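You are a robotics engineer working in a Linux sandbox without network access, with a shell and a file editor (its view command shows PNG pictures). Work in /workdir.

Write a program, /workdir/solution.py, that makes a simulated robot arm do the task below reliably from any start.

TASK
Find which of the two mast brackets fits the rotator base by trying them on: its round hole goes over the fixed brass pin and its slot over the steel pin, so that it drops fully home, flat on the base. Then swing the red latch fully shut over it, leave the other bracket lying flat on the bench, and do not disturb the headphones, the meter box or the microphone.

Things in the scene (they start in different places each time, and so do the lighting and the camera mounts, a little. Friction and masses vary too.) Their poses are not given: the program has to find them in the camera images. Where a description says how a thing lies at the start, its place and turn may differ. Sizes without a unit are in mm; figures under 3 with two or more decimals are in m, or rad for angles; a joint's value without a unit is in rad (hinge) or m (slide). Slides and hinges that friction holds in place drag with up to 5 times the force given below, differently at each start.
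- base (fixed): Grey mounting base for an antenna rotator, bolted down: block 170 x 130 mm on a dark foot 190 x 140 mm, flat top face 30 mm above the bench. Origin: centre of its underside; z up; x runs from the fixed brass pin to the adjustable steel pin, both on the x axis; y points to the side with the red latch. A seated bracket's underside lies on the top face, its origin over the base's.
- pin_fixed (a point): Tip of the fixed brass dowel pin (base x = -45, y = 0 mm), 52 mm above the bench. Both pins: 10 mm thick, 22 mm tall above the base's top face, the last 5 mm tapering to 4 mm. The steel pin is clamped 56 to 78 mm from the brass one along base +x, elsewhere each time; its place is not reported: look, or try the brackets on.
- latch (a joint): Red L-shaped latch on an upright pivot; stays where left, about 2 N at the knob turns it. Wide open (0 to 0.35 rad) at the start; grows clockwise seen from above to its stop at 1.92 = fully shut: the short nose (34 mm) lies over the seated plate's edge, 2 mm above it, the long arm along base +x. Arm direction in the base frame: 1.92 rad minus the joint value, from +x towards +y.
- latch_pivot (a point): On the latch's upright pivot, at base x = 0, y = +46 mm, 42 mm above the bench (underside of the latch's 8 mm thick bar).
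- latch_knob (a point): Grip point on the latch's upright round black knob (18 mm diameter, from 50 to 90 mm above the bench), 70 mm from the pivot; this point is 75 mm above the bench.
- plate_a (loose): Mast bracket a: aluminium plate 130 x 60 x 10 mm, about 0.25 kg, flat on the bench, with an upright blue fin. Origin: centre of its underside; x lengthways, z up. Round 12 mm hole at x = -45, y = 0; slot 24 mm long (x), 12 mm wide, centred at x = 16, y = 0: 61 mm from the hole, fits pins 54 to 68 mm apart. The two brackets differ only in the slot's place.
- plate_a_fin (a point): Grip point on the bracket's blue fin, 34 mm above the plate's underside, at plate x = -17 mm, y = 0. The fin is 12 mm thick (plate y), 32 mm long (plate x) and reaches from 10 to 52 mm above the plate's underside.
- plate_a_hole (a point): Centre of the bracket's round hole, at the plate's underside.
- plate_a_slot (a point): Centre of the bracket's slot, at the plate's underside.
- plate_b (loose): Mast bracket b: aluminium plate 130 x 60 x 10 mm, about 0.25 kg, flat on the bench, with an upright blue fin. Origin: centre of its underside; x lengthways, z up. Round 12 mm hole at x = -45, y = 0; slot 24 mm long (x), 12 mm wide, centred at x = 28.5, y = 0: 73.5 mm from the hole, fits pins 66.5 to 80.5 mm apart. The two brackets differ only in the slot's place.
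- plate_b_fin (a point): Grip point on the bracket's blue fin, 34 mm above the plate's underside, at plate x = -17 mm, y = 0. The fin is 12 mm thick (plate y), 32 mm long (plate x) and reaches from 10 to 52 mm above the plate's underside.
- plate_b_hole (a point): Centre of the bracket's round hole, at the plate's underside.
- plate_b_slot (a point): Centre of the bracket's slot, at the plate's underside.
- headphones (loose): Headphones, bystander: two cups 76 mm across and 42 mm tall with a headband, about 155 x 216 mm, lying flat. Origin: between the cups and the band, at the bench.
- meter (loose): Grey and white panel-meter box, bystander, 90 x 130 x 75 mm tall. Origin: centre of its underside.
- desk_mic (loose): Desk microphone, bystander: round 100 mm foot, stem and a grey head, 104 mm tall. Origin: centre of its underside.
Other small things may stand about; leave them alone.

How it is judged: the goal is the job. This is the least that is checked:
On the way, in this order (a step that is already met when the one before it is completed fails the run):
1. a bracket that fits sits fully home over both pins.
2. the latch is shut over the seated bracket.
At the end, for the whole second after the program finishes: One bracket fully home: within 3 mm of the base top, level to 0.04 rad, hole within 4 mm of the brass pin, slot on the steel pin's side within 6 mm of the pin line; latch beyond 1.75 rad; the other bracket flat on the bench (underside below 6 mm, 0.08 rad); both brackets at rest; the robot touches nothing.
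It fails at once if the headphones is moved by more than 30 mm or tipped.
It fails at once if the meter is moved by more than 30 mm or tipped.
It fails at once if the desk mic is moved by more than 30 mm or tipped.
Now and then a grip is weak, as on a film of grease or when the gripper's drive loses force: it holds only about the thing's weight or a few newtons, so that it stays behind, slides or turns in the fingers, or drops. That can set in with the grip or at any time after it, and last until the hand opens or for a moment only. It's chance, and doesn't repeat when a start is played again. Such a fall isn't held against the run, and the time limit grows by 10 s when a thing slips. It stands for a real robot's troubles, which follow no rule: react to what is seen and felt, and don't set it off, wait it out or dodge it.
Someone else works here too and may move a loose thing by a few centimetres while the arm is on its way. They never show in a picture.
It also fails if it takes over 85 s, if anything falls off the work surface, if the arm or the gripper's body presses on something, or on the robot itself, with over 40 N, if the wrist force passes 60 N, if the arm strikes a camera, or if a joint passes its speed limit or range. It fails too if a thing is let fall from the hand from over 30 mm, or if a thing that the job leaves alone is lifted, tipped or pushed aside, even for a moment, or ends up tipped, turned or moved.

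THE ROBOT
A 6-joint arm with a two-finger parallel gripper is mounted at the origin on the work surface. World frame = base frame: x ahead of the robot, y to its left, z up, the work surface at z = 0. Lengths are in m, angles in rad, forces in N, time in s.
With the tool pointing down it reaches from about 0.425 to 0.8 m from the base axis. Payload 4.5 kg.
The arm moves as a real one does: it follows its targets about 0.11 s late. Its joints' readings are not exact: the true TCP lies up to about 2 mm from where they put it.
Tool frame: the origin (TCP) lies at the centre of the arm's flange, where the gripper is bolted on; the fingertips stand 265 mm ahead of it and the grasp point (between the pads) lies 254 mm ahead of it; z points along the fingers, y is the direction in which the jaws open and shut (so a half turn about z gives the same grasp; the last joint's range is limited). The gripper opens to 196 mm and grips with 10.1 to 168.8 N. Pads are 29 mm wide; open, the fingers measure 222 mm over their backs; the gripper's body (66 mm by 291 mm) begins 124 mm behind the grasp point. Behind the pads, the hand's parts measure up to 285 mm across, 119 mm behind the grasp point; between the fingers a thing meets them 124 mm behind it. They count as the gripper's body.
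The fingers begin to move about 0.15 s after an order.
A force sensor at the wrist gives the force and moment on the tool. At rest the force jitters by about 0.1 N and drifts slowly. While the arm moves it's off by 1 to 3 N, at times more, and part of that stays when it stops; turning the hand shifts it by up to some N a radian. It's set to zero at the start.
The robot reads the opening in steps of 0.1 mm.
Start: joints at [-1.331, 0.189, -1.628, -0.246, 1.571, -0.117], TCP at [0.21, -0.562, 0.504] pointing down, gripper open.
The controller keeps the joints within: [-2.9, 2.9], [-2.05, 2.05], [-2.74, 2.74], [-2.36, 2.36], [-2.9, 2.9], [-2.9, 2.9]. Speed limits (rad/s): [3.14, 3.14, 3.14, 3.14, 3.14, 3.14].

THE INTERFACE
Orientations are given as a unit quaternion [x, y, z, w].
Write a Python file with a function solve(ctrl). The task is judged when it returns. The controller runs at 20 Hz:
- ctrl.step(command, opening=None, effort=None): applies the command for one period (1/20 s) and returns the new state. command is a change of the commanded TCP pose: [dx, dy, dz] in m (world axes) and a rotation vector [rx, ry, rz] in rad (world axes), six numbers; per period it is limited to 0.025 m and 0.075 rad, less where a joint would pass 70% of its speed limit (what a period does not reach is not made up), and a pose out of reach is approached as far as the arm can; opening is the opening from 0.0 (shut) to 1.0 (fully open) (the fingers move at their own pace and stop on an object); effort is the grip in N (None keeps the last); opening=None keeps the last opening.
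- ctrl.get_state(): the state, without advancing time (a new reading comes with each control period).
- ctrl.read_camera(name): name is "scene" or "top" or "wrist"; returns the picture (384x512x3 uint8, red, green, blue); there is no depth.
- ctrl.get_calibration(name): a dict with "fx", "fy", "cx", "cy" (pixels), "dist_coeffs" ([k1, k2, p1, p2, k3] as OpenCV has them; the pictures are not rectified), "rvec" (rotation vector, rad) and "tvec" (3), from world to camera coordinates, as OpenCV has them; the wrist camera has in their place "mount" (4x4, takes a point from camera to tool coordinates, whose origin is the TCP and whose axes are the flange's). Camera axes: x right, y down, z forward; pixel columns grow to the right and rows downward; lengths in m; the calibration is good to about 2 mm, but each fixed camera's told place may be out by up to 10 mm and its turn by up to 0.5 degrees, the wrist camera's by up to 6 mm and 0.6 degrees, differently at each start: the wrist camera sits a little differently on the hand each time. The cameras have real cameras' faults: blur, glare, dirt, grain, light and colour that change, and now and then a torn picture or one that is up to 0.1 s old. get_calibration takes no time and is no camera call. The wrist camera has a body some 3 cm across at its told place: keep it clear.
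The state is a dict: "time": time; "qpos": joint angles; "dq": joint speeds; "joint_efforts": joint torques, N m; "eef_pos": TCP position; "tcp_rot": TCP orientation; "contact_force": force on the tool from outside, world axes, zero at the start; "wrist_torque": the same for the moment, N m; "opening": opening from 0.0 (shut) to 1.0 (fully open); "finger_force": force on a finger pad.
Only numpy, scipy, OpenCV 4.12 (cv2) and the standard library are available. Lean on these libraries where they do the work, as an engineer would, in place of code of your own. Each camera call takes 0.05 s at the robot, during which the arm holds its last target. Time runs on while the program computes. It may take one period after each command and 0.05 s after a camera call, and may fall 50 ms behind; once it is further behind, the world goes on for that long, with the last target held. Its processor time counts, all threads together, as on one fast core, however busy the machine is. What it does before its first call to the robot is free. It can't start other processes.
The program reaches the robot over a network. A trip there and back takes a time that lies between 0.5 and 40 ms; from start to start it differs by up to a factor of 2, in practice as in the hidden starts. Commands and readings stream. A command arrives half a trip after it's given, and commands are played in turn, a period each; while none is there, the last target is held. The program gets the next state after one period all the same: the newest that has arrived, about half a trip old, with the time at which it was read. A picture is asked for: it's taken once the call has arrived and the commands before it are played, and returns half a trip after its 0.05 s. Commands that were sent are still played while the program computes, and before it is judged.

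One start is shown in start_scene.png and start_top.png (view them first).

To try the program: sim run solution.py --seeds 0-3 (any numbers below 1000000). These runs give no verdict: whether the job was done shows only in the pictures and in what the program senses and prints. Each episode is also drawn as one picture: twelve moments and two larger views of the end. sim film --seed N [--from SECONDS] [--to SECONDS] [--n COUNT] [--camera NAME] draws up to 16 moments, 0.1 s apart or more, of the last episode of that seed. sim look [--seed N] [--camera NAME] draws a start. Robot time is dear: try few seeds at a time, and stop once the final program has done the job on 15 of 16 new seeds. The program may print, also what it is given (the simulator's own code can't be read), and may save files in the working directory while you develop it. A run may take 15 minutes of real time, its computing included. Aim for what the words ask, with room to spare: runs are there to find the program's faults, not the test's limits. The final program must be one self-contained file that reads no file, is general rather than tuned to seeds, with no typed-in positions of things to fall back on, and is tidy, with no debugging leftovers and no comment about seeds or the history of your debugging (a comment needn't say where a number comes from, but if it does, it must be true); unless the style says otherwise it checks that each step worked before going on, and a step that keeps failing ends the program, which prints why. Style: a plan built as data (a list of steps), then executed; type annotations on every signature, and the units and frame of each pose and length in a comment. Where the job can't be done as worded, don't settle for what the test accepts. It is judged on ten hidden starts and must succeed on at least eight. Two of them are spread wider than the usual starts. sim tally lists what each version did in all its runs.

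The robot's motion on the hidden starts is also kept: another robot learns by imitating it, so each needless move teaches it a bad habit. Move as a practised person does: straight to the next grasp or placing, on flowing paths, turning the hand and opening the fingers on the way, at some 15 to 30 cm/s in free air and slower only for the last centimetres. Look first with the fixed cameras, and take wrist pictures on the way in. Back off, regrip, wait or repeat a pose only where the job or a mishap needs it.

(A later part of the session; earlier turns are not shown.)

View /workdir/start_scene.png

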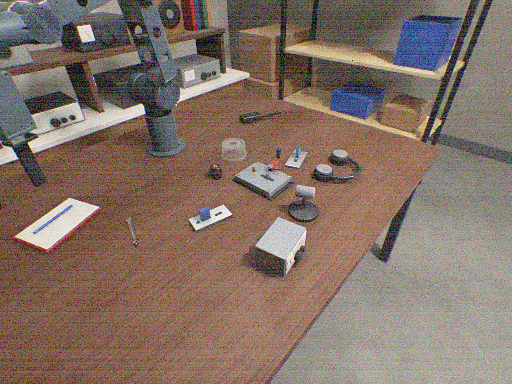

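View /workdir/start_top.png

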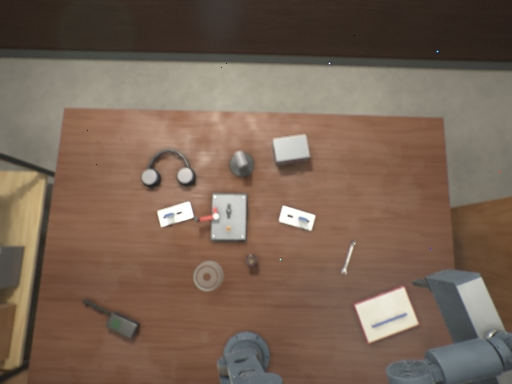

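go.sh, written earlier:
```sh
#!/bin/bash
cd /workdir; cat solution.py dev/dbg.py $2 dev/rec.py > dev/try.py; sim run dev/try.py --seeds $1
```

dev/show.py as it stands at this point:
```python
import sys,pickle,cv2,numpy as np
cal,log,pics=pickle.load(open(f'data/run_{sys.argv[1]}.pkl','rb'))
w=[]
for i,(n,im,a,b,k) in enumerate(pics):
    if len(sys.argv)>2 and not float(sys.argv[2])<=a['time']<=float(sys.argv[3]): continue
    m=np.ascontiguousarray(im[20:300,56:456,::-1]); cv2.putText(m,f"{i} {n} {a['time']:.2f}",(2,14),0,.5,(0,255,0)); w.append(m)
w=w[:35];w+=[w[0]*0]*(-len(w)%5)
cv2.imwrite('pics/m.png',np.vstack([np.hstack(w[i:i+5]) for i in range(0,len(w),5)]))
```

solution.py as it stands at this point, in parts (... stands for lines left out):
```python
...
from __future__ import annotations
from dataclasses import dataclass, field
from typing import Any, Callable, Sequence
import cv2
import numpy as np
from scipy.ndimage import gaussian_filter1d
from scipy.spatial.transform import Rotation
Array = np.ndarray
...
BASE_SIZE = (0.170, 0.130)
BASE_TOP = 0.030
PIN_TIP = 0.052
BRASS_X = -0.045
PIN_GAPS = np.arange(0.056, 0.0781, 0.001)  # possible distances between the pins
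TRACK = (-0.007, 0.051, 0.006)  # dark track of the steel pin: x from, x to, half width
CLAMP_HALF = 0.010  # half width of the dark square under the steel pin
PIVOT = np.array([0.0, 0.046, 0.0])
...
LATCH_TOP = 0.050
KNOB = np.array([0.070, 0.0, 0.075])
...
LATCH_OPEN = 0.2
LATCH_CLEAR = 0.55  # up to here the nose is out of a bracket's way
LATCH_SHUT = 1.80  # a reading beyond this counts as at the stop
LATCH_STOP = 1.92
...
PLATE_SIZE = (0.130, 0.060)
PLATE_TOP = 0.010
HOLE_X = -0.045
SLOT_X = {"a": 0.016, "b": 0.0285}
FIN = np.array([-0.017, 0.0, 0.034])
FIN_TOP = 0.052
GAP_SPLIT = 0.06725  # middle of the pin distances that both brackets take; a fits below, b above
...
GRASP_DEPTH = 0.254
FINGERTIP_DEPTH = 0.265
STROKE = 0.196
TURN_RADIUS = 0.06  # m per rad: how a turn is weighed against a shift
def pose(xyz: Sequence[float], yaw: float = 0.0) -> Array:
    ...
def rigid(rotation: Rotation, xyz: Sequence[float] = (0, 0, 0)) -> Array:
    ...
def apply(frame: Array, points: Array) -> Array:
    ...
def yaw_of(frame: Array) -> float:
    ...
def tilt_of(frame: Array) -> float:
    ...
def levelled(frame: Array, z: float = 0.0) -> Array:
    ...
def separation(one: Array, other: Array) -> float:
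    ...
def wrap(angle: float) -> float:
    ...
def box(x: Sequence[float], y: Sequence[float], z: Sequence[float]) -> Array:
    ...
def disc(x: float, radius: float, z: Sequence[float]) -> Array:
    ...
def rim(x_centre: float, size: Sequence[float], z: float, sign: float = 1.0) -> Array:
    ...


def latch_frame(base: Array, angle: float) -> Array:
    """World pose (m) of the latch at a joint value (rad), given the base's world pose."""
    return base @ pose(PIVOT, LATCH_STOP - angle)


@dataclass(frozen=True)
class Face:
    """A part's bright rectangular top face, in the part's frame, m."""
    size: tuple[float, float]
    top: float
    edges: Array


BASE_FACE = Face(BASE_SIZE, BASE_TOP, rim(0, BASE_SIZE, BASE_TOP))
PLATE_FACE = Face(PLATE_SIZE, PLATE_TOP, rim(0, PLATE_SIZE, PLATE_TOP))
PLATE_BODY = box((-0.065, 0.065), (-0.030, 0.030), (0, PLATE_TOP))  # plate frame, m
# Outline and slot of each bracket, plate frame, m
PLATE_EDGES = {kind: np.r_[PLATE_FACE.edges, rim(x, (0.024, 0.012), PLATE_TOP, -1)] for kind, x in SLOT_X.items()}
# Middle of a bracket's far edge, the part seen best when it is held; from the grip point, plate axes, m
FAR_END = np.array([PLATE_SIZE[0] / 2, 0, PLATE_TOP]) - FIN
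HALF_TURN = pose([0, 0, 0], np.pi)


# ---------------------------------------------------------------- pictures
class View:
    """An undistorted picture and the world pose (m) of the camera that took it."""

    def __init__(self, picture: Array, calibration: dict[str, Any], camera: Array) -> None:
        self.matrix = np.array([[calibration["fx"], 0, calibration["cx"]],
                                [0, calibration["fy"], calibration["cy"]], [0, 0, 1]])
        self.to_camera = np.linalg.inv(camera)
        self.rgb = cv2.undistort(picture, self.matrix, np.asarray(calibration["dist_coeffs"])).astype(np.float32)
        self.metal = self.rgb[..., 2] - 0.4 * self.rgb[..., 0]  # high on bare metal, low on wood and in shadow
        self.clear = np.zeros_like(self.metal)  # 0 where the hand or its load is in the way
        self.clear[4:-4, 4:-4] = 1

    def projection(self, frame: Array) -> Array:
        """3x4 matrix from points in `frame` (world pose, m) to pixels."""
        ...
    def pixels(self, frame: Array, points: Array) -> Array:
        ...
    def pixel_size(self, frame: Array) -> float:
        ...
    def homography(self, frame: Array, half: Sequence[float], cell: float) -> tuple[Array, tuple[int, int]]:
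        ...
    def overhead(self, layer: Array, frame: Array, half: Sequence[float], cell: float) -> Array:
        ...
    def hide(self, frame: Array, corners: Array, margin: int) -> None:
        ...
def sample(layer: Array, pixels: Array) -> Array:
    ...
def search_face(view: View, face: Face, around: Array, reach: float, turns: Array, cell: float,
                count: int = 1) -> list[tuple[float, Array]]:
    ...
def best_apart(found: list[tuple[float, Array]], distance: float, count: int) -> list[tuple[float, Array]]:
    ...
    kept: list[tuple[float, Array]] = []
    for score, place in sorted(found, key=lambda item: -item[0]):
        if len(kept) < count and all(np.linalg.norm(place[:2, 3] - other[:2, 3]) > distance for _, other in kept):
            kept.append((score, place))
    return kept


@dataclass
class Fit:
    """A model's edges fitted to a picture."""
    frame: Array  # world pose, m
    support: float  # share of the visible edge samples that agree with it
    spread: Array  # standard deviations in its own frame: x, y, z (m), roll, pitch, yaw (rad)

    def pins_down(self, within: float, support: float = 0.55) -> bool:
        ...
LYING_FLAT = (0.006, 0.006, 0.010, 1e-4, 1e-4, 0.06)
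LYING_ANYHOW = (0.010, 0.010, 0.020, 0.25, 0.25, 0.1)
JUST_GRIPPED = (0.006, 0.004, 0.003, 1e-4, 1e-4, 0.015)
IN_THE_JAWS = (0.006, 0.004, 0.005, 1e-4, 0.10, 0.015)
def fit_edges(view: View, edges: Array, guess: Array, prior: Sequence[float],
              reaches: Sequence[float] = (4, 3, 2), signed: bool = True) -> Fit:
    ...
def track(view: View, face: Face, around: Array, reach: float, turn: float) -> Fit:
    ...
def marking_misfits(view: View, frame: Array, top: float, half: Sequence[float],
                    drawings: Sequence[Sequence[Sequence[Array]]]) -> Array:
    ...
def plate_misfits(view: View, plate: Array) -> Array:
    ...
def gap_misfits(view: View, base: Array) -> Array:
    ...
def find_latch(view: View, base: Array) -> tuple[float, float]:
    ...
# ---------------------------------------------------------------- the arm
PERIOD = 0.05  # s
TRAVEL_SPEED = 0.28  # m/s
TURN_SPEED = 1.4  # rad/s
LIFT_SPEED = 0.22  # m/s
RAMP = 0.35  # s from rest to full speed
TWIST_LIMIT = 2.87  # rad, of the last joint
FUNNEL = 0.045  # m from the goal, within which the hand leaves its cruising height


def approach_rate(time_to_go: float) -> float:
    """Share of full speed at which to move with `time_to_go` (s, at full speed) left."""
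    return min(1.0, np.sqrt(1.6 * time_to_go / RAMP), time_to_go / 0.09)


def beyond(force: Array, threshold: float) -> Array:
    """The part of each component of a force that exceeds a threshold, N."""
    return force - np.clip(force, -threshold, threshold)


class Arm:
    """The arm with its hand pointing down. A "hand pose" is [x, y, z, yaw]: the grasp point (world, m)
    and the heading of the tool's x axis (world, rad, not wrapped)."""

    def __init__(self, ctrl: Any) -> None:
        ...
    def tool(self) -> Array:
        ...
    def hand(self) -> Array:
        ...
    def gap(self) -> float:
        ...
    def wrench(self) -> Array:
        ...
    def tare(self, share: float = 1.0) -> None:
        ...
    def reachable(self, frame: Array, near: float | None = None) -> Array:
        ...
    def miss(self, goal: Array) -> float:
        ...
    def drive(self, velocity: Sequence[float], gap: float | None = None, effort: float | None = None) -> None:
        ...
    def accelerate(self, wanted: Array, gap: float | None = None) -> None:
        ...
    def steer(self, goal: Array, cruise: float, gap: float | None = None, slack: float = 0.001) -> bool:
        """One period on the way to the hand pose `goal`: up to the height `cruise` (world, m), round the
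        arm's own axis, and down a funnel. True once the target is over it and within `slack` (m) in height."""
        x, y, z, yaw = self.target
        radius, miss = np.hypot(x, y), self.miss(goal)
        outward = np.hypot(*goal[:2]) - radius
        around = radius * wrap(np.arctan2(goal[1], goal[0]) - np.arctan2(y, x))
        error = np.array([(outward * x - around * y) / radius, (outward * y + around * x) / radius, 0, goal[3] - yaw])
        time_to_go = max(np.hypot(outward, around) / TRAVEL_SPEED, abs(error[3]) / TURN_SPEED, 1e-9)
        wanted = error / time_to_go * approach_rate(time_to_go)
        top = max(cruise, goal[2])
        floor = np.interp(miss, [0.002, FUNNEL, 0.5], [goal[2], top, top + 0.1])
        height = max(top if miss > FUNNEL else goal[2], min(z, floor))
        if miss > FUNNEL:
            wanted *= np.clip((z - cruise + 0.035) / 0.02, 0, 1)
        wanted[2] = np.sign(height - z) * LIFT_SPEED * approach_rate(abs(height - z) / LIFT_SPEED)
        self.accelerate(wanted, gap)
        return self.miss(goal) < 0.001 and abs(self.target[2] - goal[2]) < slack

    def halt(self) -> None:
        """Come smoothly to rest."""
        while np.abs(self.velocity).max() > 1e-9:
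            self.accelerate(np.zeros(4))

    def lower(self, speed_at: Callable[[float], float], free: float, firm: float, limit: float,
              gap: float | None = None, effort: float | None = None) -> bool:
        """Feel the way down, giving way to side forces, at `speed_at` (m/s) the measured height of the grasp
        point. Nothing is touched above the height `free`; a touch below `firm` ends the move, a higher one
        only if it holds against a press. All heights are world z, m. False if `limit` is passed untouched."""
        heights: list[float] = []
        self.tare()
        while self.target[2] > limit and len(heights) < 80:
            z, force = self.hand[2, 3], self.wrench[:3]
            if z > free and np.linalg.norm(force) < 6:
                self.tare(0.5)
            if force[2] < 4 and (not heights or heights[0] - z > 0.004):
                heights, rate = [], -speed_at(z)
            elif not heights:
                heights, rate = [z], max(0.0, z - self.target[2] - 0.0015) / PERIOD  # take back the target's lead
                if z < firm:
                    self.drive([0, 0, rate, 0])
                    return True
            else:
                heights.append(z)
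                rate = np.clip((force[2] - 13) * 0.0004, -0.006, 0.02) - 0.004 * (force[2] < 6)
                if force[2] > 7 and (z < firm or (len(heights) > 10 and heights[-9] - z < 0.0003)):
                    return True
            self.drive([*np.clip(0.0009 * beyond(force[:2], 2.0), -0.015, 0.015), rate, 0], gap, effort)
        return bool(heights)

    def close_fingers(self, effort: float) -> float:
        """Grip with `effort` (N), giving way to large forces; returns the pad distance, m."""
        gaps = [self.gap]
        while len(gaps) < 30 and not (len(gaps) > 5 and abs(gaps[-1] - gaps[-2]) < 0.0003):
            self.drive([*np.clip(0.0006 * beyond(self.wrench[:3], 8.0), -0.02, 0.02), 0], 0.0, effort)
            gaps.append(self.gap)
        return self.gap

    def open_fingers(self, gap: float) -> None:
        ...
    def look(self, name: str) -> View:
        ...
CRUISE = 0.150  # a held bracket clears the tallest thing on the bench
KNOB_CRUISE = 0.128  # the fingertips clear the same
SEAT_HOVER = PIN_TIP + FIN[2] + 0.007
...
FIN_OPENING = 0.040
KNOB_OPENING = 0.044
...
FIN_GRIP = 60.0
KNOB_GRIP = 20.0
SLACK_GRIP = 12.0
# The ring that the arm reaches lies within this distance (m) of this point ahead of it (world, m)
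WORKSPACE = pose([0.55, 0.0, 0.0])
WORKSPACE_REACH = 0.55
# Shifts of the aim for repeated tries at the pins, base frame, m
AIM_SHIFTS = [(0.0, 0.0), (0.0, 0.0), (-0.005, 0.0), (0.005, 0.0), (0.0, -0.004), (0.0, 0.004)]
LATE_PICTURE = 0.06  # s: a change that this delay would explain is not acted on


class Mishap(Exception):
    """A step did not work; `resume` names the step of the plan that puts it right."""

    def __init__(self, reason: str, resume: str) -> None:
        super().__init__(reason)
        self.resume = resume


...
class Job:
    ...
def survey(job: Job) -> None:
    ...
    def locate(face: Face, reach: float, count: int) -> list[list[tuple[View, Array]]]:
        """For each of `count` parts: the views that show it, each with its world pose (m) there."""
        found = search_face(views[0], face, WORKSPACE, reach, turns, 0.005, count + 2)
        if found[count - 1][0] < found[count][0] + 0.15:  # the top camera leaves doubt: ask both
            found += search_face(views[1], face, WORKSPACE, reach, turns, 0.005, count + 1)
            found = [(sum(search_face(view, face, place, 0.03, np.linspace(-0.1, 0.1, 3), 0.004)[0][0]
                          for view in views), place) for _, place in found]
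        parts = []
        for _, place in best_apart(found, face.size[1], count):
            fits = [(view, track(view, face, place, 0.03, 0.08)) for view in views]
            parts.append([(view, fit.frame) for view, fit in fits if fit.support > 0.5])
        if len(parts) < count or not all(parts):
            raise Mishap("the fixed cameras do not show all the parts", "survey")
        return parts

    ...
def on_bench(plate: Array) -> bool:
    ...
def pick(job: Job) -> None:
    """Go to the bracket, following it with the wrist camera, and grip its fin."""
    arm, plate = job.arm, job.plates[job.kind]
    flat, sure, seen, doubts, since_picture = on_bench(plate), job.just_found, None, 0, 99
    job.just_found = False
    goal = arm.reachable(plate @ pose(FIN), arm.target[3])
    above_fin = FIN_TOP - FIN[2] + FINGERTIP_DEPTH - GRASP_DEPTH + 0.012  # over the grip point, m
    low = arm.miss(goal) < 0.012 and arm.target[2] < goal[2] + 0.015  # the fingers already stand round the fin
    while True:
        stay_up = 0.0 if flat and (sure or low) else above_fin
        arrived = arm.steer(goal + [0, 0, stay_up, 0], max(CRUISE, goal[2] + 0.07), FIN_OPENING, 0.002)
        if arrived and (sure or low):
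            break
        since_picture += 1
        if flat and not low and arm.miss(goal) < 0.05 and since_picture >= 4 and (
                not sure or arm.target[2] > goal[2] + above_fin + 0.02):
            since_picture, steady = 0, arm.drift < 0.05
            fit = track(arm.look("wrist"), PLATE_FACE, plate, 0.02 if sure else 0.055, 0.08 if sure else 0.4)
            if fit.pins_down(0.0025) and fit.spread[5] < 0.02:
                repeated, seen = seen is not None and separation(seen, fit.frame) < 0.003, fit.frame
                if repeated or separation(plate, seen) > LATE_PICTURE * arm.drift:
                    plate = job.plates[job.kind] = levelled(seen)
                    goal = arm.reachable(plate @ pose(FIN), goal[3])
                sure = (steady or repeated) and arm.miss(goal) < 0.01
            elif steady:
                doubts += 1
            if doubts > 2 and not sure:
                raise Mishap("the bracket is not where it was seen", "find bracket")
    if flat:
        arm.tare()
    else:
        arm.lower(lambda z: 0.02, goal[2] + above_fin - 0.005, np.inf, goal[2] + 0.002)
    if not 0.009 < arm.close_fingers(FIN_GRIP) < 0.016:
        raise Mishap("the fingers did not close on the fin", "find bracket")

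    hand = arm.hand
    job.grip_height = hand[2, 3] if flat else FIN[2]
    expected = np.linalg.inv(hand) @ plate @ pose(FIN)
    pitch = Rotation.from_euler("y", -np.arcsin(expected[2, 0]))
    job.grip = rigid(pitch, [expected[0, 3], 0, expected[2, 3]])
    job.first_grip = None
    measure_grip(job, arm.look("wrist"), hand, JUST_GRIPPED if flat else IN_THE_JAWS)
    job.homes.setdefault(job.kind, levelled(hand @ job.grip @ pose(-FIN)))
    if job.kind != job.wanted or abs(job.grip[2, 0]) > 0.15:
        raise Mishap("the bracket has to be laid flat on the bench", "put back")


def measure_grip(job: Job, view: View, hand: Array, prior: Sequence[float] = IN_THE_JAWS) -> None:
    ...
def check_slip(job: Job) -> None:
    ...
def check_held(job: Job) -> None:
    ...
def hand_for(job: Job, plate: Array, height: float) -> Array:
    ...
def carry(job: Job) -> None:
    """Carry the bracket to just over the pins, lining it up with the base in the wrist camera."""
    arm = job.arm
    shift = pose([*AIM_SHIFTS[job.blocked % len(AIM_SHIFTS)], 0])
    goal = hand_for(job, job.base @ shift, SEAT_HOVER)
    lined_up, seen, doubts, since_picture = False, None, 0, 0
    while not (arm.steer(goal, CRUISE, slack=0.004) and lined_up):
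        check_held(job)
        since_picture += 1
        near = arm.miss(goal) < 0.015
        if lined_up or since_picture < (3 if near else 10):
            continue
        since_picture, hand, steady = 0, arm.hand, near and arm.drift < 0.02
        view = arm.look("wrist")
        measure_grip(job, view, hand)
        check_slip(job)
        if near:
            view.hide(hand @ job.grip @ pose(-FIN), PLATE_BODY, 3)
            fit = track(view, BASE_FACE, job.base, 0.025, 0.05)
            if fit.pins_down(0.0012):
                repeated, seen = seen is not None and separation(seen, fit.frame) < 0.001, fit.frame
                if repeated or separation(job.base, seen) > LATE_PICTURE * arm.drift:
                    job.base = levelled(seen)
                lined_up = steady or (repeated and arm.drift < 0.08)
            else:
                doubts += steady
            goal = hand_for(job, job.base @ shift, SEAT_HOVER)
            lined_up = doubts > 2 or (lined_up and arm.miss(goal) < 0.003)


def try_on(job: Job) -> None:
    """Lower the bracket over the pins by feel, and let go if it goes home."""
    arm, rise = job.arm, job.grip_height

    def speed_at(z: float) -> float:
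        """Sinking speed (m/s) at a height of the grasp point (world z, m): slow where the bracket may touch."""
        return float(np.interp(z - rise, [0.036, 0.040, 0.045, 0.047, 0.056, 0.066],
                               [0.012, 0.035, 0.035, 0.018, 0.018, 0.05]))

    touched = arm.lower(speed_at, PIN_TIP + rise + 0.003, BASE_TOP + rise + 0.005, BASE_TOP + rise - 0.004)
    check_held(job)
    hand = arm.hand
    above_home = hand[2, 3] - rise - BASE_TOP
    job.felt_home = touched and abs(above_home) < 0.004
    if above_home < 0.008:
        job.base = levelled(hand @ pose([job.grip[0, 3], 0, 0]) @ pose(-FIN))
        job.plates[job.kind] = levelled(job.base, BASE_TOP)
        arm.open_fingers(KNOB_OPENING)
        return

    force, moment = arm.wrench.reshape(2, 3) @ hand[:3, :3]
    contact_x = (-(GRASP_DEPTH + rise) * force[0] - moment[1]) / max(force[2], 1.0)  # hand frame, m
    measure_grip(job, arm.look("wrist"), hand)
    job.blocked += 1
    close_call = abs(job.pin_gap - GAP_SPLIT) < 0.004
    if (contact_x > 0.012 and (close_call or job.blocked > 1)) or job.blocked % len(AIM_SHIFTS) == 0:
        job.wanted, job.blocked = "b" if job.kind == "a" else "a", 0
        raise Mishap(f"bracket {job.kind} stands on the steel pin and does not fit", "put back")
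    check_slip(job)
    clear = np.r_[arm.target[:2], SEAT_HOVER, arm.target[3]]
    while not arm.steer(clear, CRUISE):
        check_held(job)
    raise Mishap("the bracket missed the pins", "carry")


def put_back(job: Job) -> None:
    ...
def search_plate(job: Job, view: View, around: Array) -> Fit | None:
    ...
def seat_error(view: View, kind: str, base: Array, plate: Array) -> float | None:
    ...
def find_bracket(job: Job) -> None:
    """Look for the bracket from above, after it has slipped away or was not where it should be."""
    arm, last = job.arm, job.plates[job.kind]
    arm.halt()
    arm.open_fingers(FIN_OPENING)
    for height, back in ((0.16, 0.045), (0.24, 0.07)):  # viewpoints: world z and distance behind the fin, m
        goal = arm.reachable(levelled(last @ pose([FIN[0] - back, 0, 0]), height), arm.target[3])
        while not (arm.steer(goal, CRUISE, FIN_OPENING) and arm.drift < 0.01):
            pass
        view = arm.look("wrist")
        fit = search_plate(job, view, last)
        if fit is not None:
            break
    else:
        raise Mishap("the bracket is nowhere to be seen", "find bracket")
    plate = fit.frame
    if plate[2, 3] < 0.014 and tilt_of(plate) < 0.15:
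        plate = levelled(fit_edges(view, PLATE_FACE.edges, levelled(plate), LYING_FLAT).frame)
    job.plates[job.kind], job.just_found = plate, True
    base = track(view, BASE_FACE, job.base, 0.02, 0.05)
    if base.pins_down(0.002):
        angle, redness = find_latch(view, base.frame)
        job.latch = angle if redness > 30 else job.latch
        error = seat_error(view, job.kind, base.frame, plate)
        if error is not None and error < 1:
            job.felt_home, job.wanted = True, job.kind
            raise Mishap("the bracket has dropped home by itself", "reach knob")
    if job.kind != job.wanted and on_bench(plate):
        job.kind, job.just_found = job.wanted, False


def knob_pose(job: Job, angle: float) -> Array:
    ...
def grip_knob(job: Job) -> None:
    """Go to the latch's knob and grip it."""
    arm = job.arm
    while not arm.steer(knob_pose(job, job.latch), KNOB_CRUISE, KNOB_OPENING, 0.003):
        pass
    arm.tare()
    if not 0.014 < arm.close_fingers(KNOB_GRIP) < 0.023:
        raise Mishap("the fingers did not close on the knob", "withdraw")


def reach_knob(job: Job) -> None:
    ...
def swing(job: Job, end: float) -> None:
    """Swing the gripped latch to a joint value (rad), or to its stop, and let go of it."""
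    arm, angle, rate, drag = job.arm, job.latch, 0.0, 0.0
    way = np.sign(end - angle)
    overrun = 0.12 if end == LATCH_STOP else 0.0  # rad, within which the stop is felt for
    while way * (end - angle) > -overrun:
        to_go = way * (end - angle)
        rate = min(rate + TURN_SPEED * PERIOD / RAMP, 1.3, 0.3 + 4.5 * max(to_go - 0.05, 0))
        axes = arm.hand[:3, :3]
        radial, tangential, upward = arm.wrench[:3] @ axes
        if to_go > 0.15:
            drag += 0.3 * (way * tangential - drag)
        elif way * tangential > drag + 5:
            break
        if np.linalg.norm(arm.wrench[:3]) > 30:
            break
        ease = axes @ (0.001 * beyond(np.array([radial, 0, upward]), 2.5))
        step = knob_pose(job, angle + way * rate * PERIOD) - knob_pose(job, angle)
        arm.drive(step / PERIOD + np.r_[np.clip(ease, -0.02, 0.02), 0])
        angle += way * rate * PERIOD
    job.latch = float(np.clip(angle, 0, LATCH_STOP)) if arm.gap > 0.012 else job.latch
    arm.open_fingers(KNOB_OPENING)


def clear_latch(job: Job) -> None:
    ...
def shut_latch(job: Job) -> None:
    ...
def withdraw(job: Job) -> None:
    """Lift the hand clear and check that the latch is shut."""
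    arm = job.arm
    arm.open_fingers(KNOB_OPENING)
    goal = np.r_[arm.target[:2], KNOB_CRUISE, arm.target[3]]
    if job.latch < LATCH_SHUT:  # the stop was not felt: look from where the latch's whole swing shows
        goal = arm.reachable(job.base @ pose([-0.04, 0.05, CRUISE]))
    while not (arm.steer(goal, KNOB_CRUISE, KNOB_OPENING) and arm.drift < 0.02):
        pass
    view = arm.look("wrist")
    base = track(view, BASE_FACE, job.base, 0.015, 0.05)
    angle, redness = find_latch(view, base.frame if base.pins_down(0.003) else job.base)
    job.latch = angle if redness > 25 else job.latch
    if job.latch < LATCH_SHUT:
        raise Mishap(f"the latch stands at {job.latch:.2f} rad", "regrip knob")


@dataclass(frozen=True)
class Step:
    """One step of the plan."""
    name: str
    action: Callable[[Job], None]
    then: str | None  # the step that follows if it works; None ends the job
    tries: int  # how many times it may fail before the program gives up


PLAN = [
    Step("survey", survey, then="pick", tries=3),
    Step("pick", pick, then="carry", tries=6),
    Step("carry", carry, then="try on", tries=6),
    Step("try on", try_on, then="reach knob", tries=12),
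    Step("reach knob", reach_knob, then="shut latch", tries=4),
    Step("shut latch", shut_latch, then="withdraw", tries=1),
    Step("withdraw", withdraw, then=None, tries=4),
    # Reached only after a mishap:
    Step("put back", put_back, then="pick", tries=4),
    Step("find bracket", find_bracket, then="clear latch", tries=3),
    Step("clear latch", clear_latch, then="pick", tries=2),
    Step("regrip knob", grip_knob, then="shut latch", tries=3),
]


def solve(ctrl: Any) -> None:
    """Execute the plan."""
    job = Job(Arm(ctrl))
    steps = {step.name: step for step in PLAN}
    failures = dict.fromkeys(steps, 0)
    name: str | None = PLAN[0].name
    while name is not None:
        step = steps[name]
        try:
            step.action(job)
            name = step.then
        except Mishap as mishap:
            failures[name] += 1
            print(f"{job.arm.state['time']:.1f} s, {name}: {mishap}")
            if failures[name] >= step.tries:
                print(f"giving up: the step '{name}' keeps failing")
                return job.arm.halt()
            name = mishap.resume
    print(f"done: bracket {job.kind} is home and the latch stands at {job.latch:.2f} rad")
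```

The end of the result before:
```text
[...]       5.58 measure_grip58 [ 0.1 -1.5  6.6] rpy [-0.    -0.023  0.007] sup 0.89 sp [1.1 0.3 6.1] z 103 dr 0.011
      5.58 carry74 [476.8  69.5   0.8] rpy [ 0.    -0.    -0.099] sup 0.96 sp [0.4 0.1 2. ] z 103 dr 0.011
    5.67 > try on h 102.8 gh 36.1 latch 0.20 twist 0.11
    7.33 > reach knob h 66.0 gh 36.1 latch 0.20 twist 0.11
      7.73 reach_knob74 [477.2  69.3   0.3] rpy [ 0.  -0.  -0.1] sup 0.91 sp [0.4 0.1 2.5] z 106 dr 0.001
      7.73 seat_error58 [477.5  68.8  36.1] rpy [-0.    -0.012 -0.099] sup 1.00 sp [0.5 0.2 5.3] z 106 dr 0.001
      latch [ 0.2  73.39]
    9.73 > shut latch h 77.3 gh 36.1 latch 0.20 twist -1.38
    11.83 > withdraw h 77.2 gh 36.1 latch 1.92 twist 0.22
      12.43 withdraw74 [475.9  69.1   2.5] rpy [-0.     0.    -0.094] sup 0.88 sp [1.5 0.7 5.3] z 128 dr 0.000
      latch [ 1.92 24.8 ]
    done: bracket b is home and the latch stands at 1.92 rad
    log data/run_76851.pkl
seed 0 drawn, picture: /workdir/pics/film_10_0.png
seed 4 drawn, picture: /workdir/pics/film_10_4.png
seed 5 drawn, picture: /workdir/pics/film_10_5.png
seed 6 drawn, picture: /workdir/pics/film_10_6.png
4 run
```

```bash
cd /workdir; cat > dev/plot.py <<'E'
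import sys,pickle,cv2,numpy as np
from scipy.spatial.transform import Rotation as R
out=[]
for name in sys.argv[1:]:
    cal,log,pics=pickle.load(open(f'data/run_{name}.pkl','rb'))
    t=np.array([l[3]['time'] for l in log]);p=np.array([l[3]['eef_pos'] for l in log]);F=np.array([l[3]['contact_force'] for l in log])
    yaw=np.unwrap([np.arctan2(*R.from_quat(l[3]['tcp_rot']).as_matrix()[[1,0],0]) for l in log])
    v=np.gradient(p,t,axis=0);W=1900;im=np.full((440,W,3),255,np.uint8);X=t/t[-1]*(W-1)
    def pl(y,y0,sc,c): cv2.polylines(im,[np.c_[X,y0-y*sc].astype(np.int32)],False,c,1,cv2.LINE_AA)
    for s in range(int(t[-1])+1): x=int(s/t[-1]*W);cv2.line(im,(x,0),(x,440),(225,)*3);cv2.putText(im,str(s),(x,12),0,.4,0)
    for y in (200,100,360,310,260): cv2.line(im,(0,y),(W,y),(200,)*3)
    pl(np.linalg.norm(v[:,:2],axis=1),200,500,(255,0,0));pl(p[:,2]-.254,200,700,(0,0,0));pl(abs(np.gradient(yaw,t)),200,80,(0,160,0));pl(np.array([l[3]['opening'] for l in log]),200,196,(0,160,255))
    for k,c in enumerate([(0,0,255),(0,160,0),(255,0,0)]): pl(F[:,k],360,5,c)
    pl(np.array([l[3]['finger_force'] for l in log]),360,1.5,(200,0,200))
    for q in pics: cv2.circle(im,(int(q[2]['time']/t[-1]*W),210),3,0,-1)
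    out.append(im)
cv2.imwrite('pics/m.png',np.vstack(out))
E
python3 dev/plot.py 5616 79996 87833 62682
```

View /workdir/pics/m.png

View /workdir/pics/film_10_0.png

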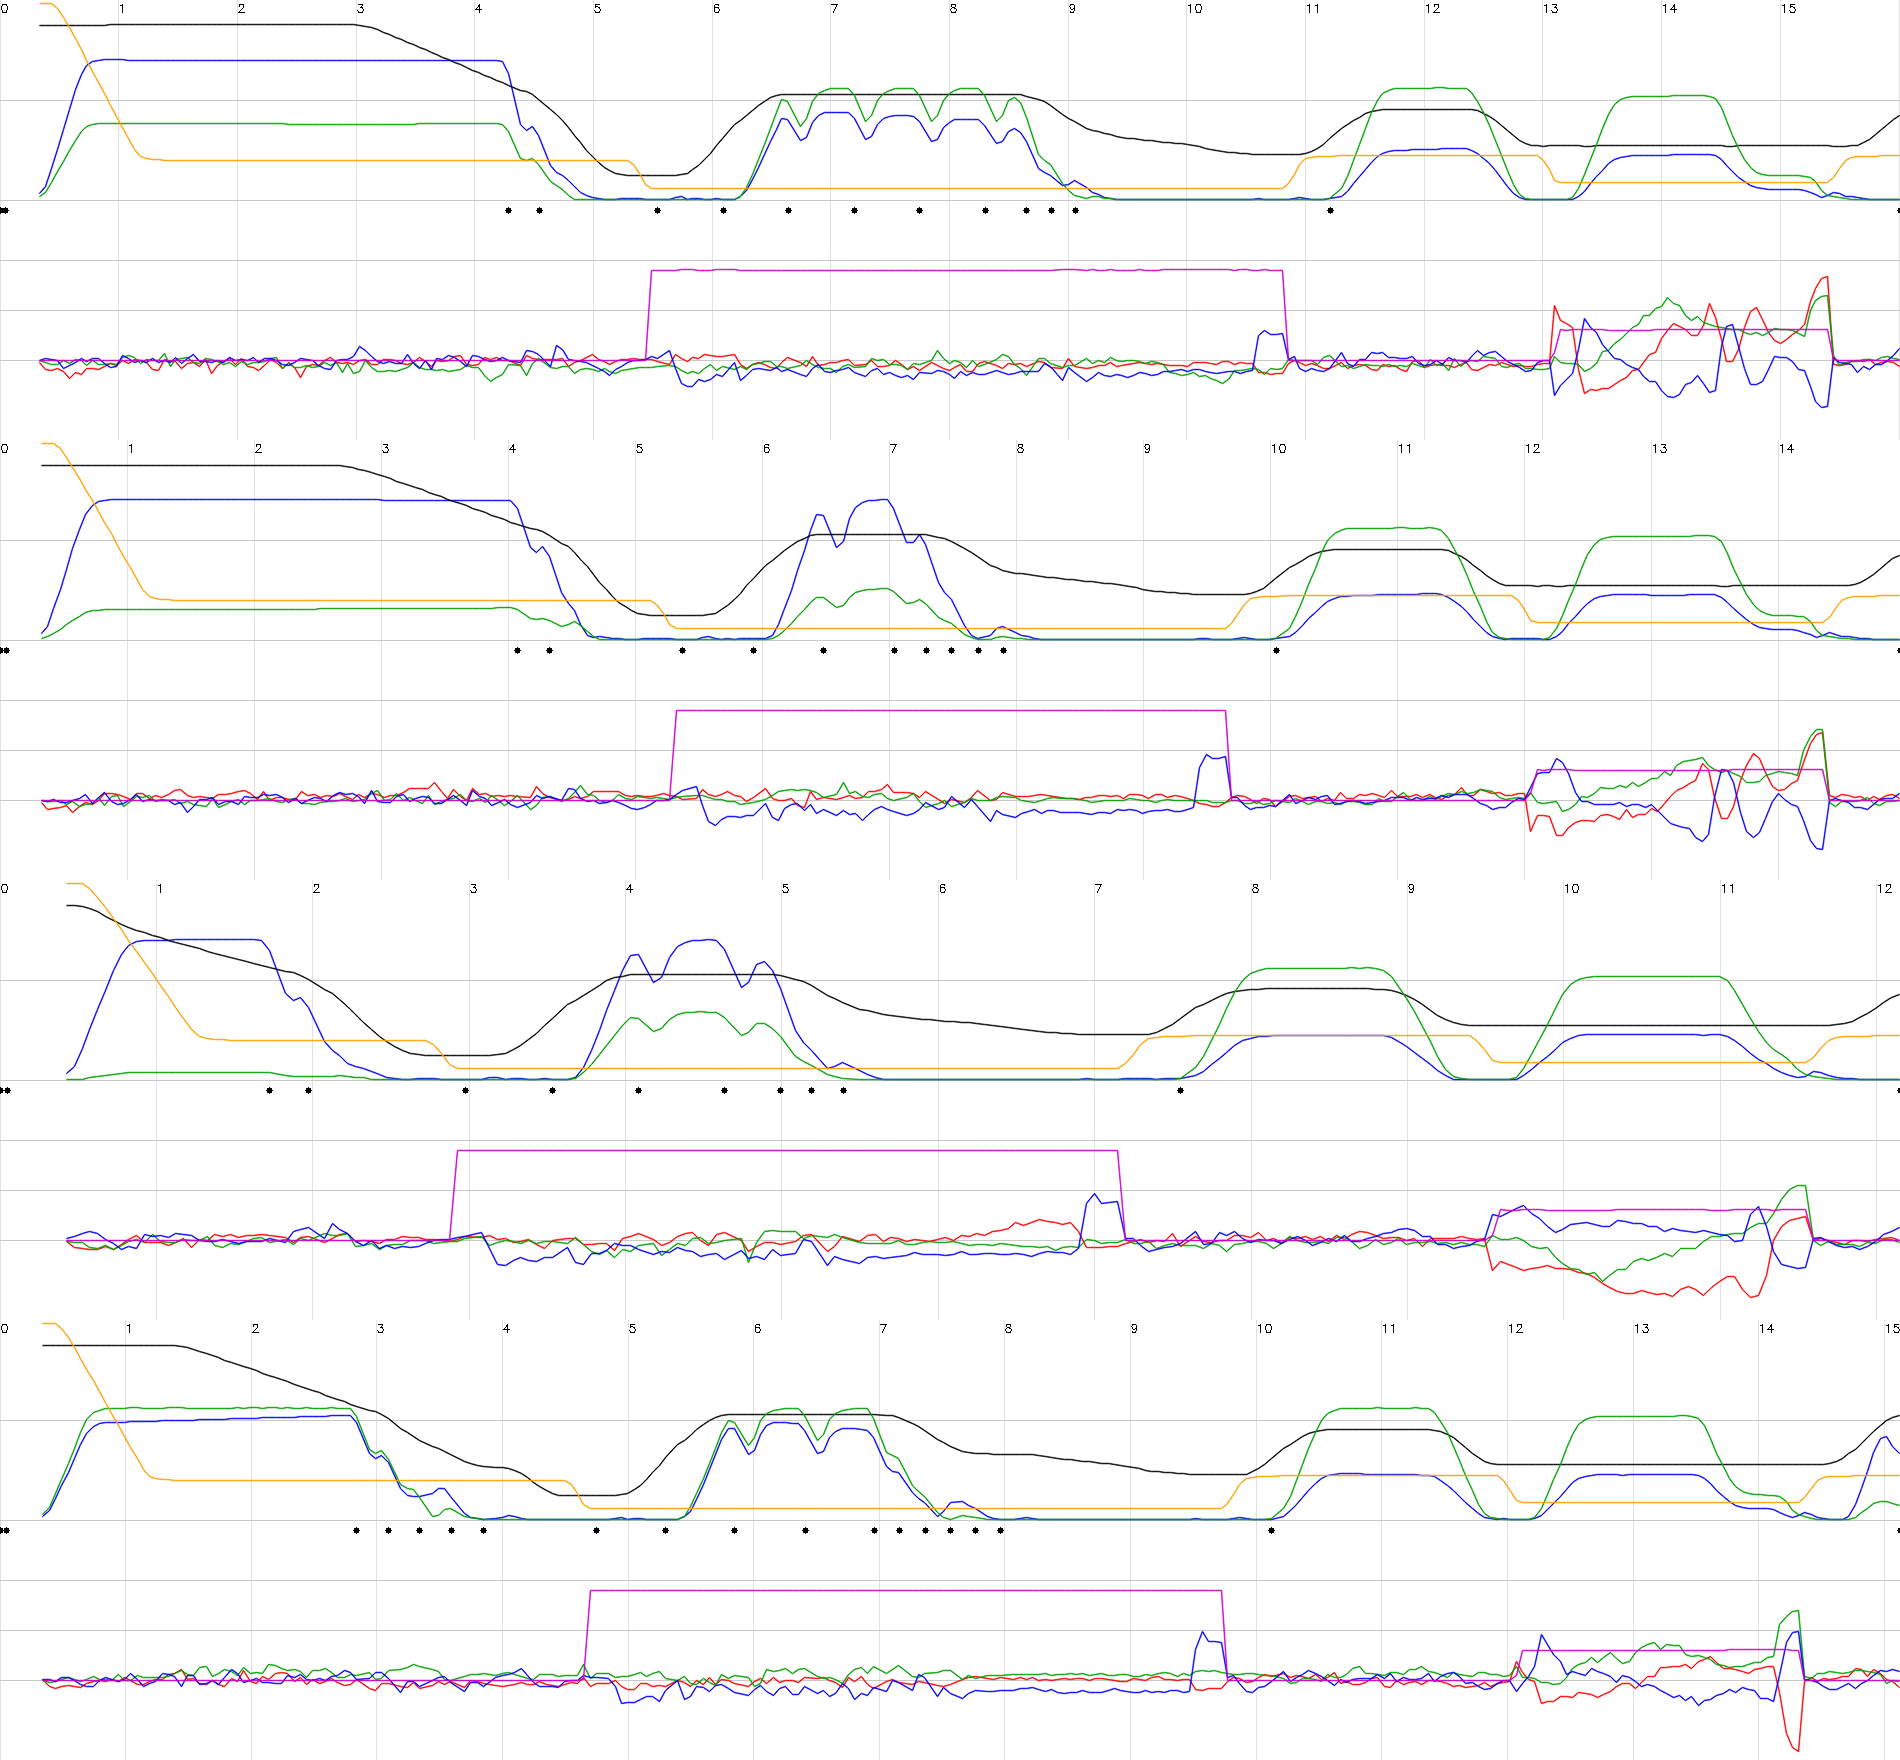

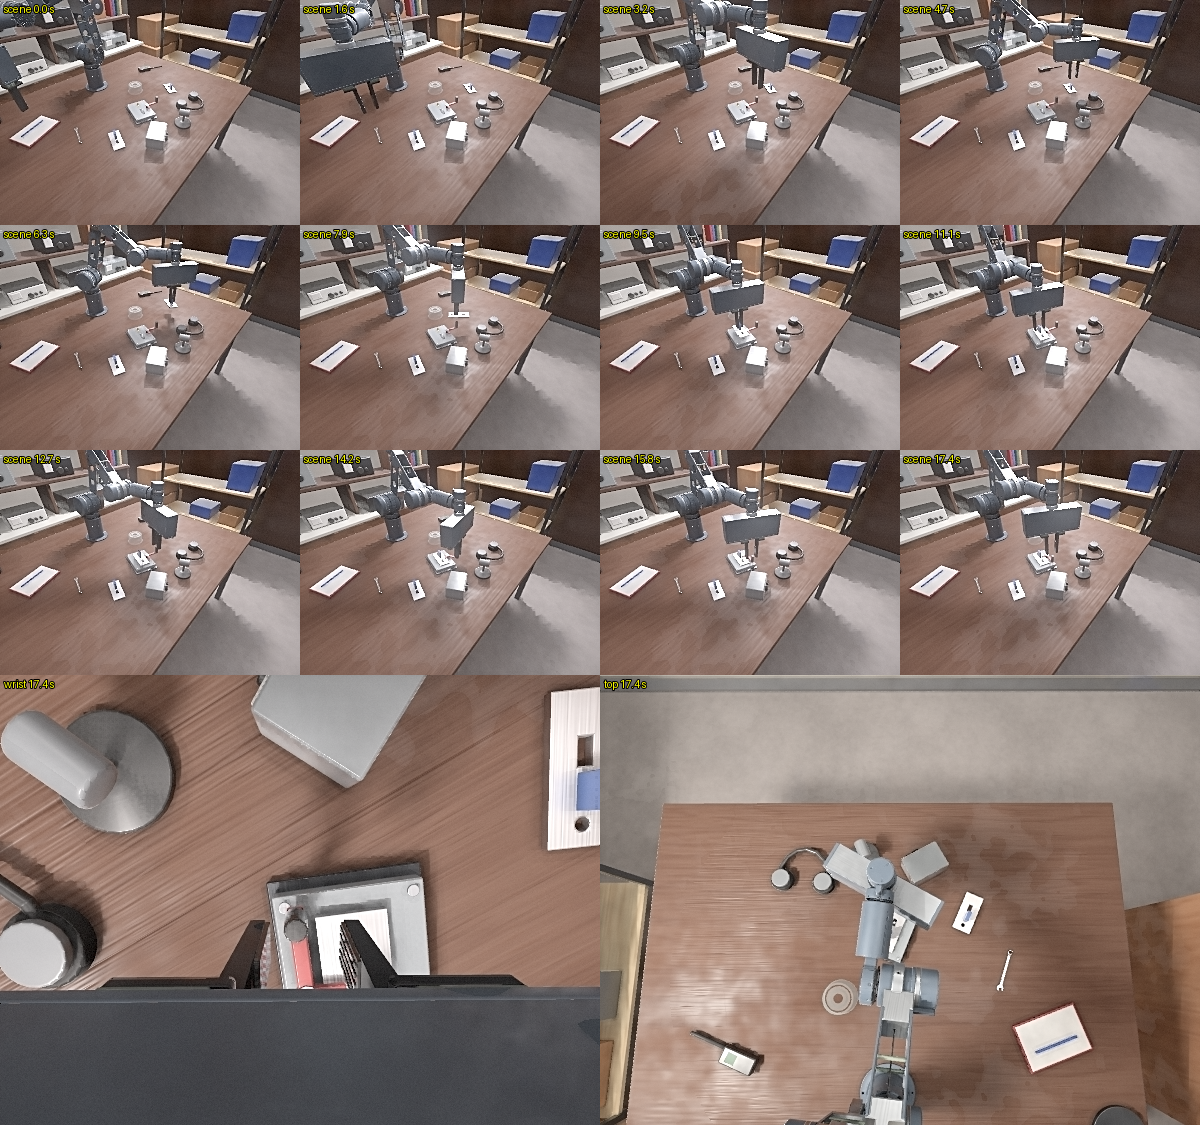

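```bash
cd /workdir; cat > dev/ed.py <<'E'
s=open('/workdir/solution.py').read()
def rep(a,b):
    global s
    assert s.count(a)>=1,a
    s=s.replace(a,b)
def between(a,b,new):
    global s
    i=s.index(a); j=s.index(b,i); s=s[:i]+new+s[j:]
def save(): open('/workdir/solution.py','w').write(s)
E
python3 - <<'E'
exec(open('dev/ed.py').read())
rep("0.001 * beyond(np.array([radial, 0, upward]), 2.5)","GIVE * beyond(np.array([radial, 0, upward]), 2.5)")
rep("0.0009 * beyond(force[:2], 2.0)","2 * GIVE * beyond(force[:2], 2.0)")
rep("(force[2] - 13) * 0.0004","(force[2] - 13) * GIVE")
rep("0.0006 * beyond(self.wrench[:3], 8.0)","GIVE * beyond(self.wrench[:3], 8.0)")
rep("FUNNEL = 0.045  # m from the goal, within which the hand leaves its cruising height\n",'''FUNNEL = 0.045  # m from the goal, within which the hand leaves its cruising height
GIVE = 0.0003  # m/s per N: how readily the hand yields to a force
BUMP = 14.0  # N: more than this in free air is a collision


class Mishap(Exception):
    """A step did not work; `resume` names the step of the plan that puts it right, if not the usual one."""

    def __init__(self, reason: str, resume: str | None = None) -> None:
        super().__init__(reason)
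        self.resume = resume
''')
between('class Mishap(Exception):\n    """A step did not work; `resume` names the step of the plan that puts it right."""',"@dataclass\nclass Job","")
rep('''        self.accelerate(wanted, gap)
        return''','''        self.accelerate(wanted, gap)
        if self.velocity[2] <= 0 and np.linalg.norm(self.state["contact_force"]) > BUMP and self.moving:
            self.recoil()
            raise Mishap("the hand bumped into something")
        return''')
rep('''    def halt(self)''','''    @property
    def moving(self) -> bool:
        """Whether the target moves faster than it does when the way is felt."""
        return bool(np.linalg.norm(self.velocity[:3]) > 0.03)

    def recoil(self) -> None:
        """Bring the target back to where the hand is, and a little higher."""
        back = self.hand[:3, 3] - self.target[:3] + [0, 0, 0.003]
        self.drive([*back / PERIOD * min(1.0, 0.024 / np.linalg.norm(back)), 0])
        for _ in range(3):
            self.drive(np.zeros(4))

    def halt(self)''')
rep('''        near = arm.miss(goal) < 0.015
        if lined_up or since_picture < (3 if near else 10):
            continue
        since_picture, hand, steady = 0, arm.hand, near and arm.drift < 0.02
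''','''        near = arm.miss(goal) < 0.03
        lifting = arm.velocity[2] > 0 and arm.target[2] > CRUISE - 0.06
        if lined_up or not (near and since_picture >= 3 or lifting and since_picture >= 8):
            continue
        since_picture, hand, steady = 0, arm.hand, near and arm.drift < 0.02
''')
rep("LATE_PICTURE = 0.06","LATE_PICTURE = 0.03")
rep("arm.target[2] > goal[2] + above_fin + 0.02","arm.target[2] > goal[2] + above_fin + 0.01")
for r in ("survey",): rep(', "survey")',')')
between("@dataclass(frozen=True)\nclass Step","def solve",'''@dataclass(frozen=True)
class Step:
    """One step of the plan."""
    name: str
    action: Callable[[Job], None]
    then: str | None  # the step that follows if it works; None ends the job
    otherwise: str  # the step that usually follows if it does not
    tries: int  # how many times it may fail before the program gives up


PLAN = [
    Step("survey", survey, then="pick", otherwise="survey", tries=3),
    Step("pick", pick, then="carry", otherwise="find bracket", tries=6),
    Step("carry", carry, then="try on", otherwise="put back", tries=6),
    Step("try on", try_on, then="reach knob", otherwise="carry", tries=10),
    Step("reach knob", reach_knob, then="shut latch", otherwise="withdraw", tries=4),
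    Step("shut latch", shut_latch, then="withdraw", otherwise="withdraw", tries=3),
    Step("withdraw", withdraw, then=None, otherwise="regrip knob", tries=4),
    # Reached only after a mishap:
    Step("put back", put_back, then="pick", otherwise="put back", tries=4),
    Step("find bracket", find_bracket, then="clear latch", otherwise="find bracket", tries=3),
    Step("clear latch", clear_latch, then="pick", otherwise="find bracket", tries=2),
    Step("regrip knob", grip_knob, then="shut latch", otherwise="withdraw", tries=3),
]


''')
rep("name = mishap.resume","name = mishap.resume or step.otherwise")
rep('"the bracket is not where it was seen", "find bracket"','"the bracket is not where it was seen"')
rep('"the fingers did not close on the fin", "find bracket"','"the fingers did not close on the fin"')
rep('"the bracket missed the pins", "carry"','"the bracket missed the pins"')
rep('"the bracket is nowhere to be seen", "find bracket"','"the bracket is nowhere to be seen"')
rep('"the fingers did not close on the knob", "withdraw"','"the fingers did not close on the knob"')
rep(' rad", "regrip knob")',' rad")')
save()
E
cat > dev/inj_wrong.py <<'E'
def _sv(job):
    survey(job); job.kind=job.wanted='a' if job.wanted=='b' else 'b'; job.pin_gap=GAP_SPLIT; _J[:]=[job]
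PLAN[0]=Step("survey",_sv,"pick","survey",3)
_lo=Arm.lower
def _lower(self,*a,**k):
    r=_lo(self,*a,**k); F,M=self.wrench.reshape(2,3)@self.hand[:3,:3]
    print('  lower',r,round(self.hand[2,3]*1e3,1),F.round(1),M.round(2),'cx',round(1e3*(-.289*F[0]-M[1])/max(F[2],1)))
    return r
Arm.lower=_lower
E
dev/go.sh 4,7,10 dev/inj_wrong.py | grep -v "measure_grip\|carry74\|pick48"
```

```text
seed 4: stopped at 0.00 s: the program stopped with an error, or used up its computing time (0.0 s)
  peaks (forces smoothed over 0.04 s; joint_speed as a share of its limit): {'wrist_N': 0.0, 'joint_speed': 0.0}
  printed:
    Traceback (most recent call last):
      File "/workdir/dev/try.py", line 1042, in <module>
        PLAN=[_wrap(s) for s in PLAN]
              ~~~~~^^^
      File "/workdir/dev/try.py", line 1041, in _wrap
        return Step(st.name,act,st.then,st.tries)
    TypeError: Step.__init__() missing 1 required positional argument: 'tries'
seed 7: stopped at 0.00 s: the program stopped with an error, or used up its computing time (0.0 s)
  peaks (forces smoothed over 0.04 s; joint_speed as a share of its limit): {'wrist_N': 0.0, 'joint_speed': 0.0}
  printed:
    Traceback (most recent call last):
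      File "/workdir/dev/try.py", line 1042, in <module>
        PLAN=[_wrap(s) for s in PLAN]
              ~~~~~^^^
      File "/workdir/dev/try.py", line 1041, in _wrap
        return Step(st.name,act,st.then,st.tries)
    TypeError: Step.__init__() missing 1 required positional argument: 'tries'
seed 10: stopped at 0.00 s: the program stopped with an error, or used up its computing time (0.0 s)
  peaks (forces smoothed over 0.04 s; joint_speed as a share of its limit): {'wrist_N': 0.0, 'joint_speed': 0.0}
  printed:
    Traceback (most recent call last):
      File "/workdir/dev/try.py", line 1042, in <module>
        PLAN=[_wrap(s) for s in PLAN]
              ~~~~~^^^
      File "/workdir/dev/try.py", line 1041, in _wrap
        return Step(st.name,act,st.then,st.tries)
    TypeError: Step.__init__() missing 1 required positional argument: 'tries'
3 run
```

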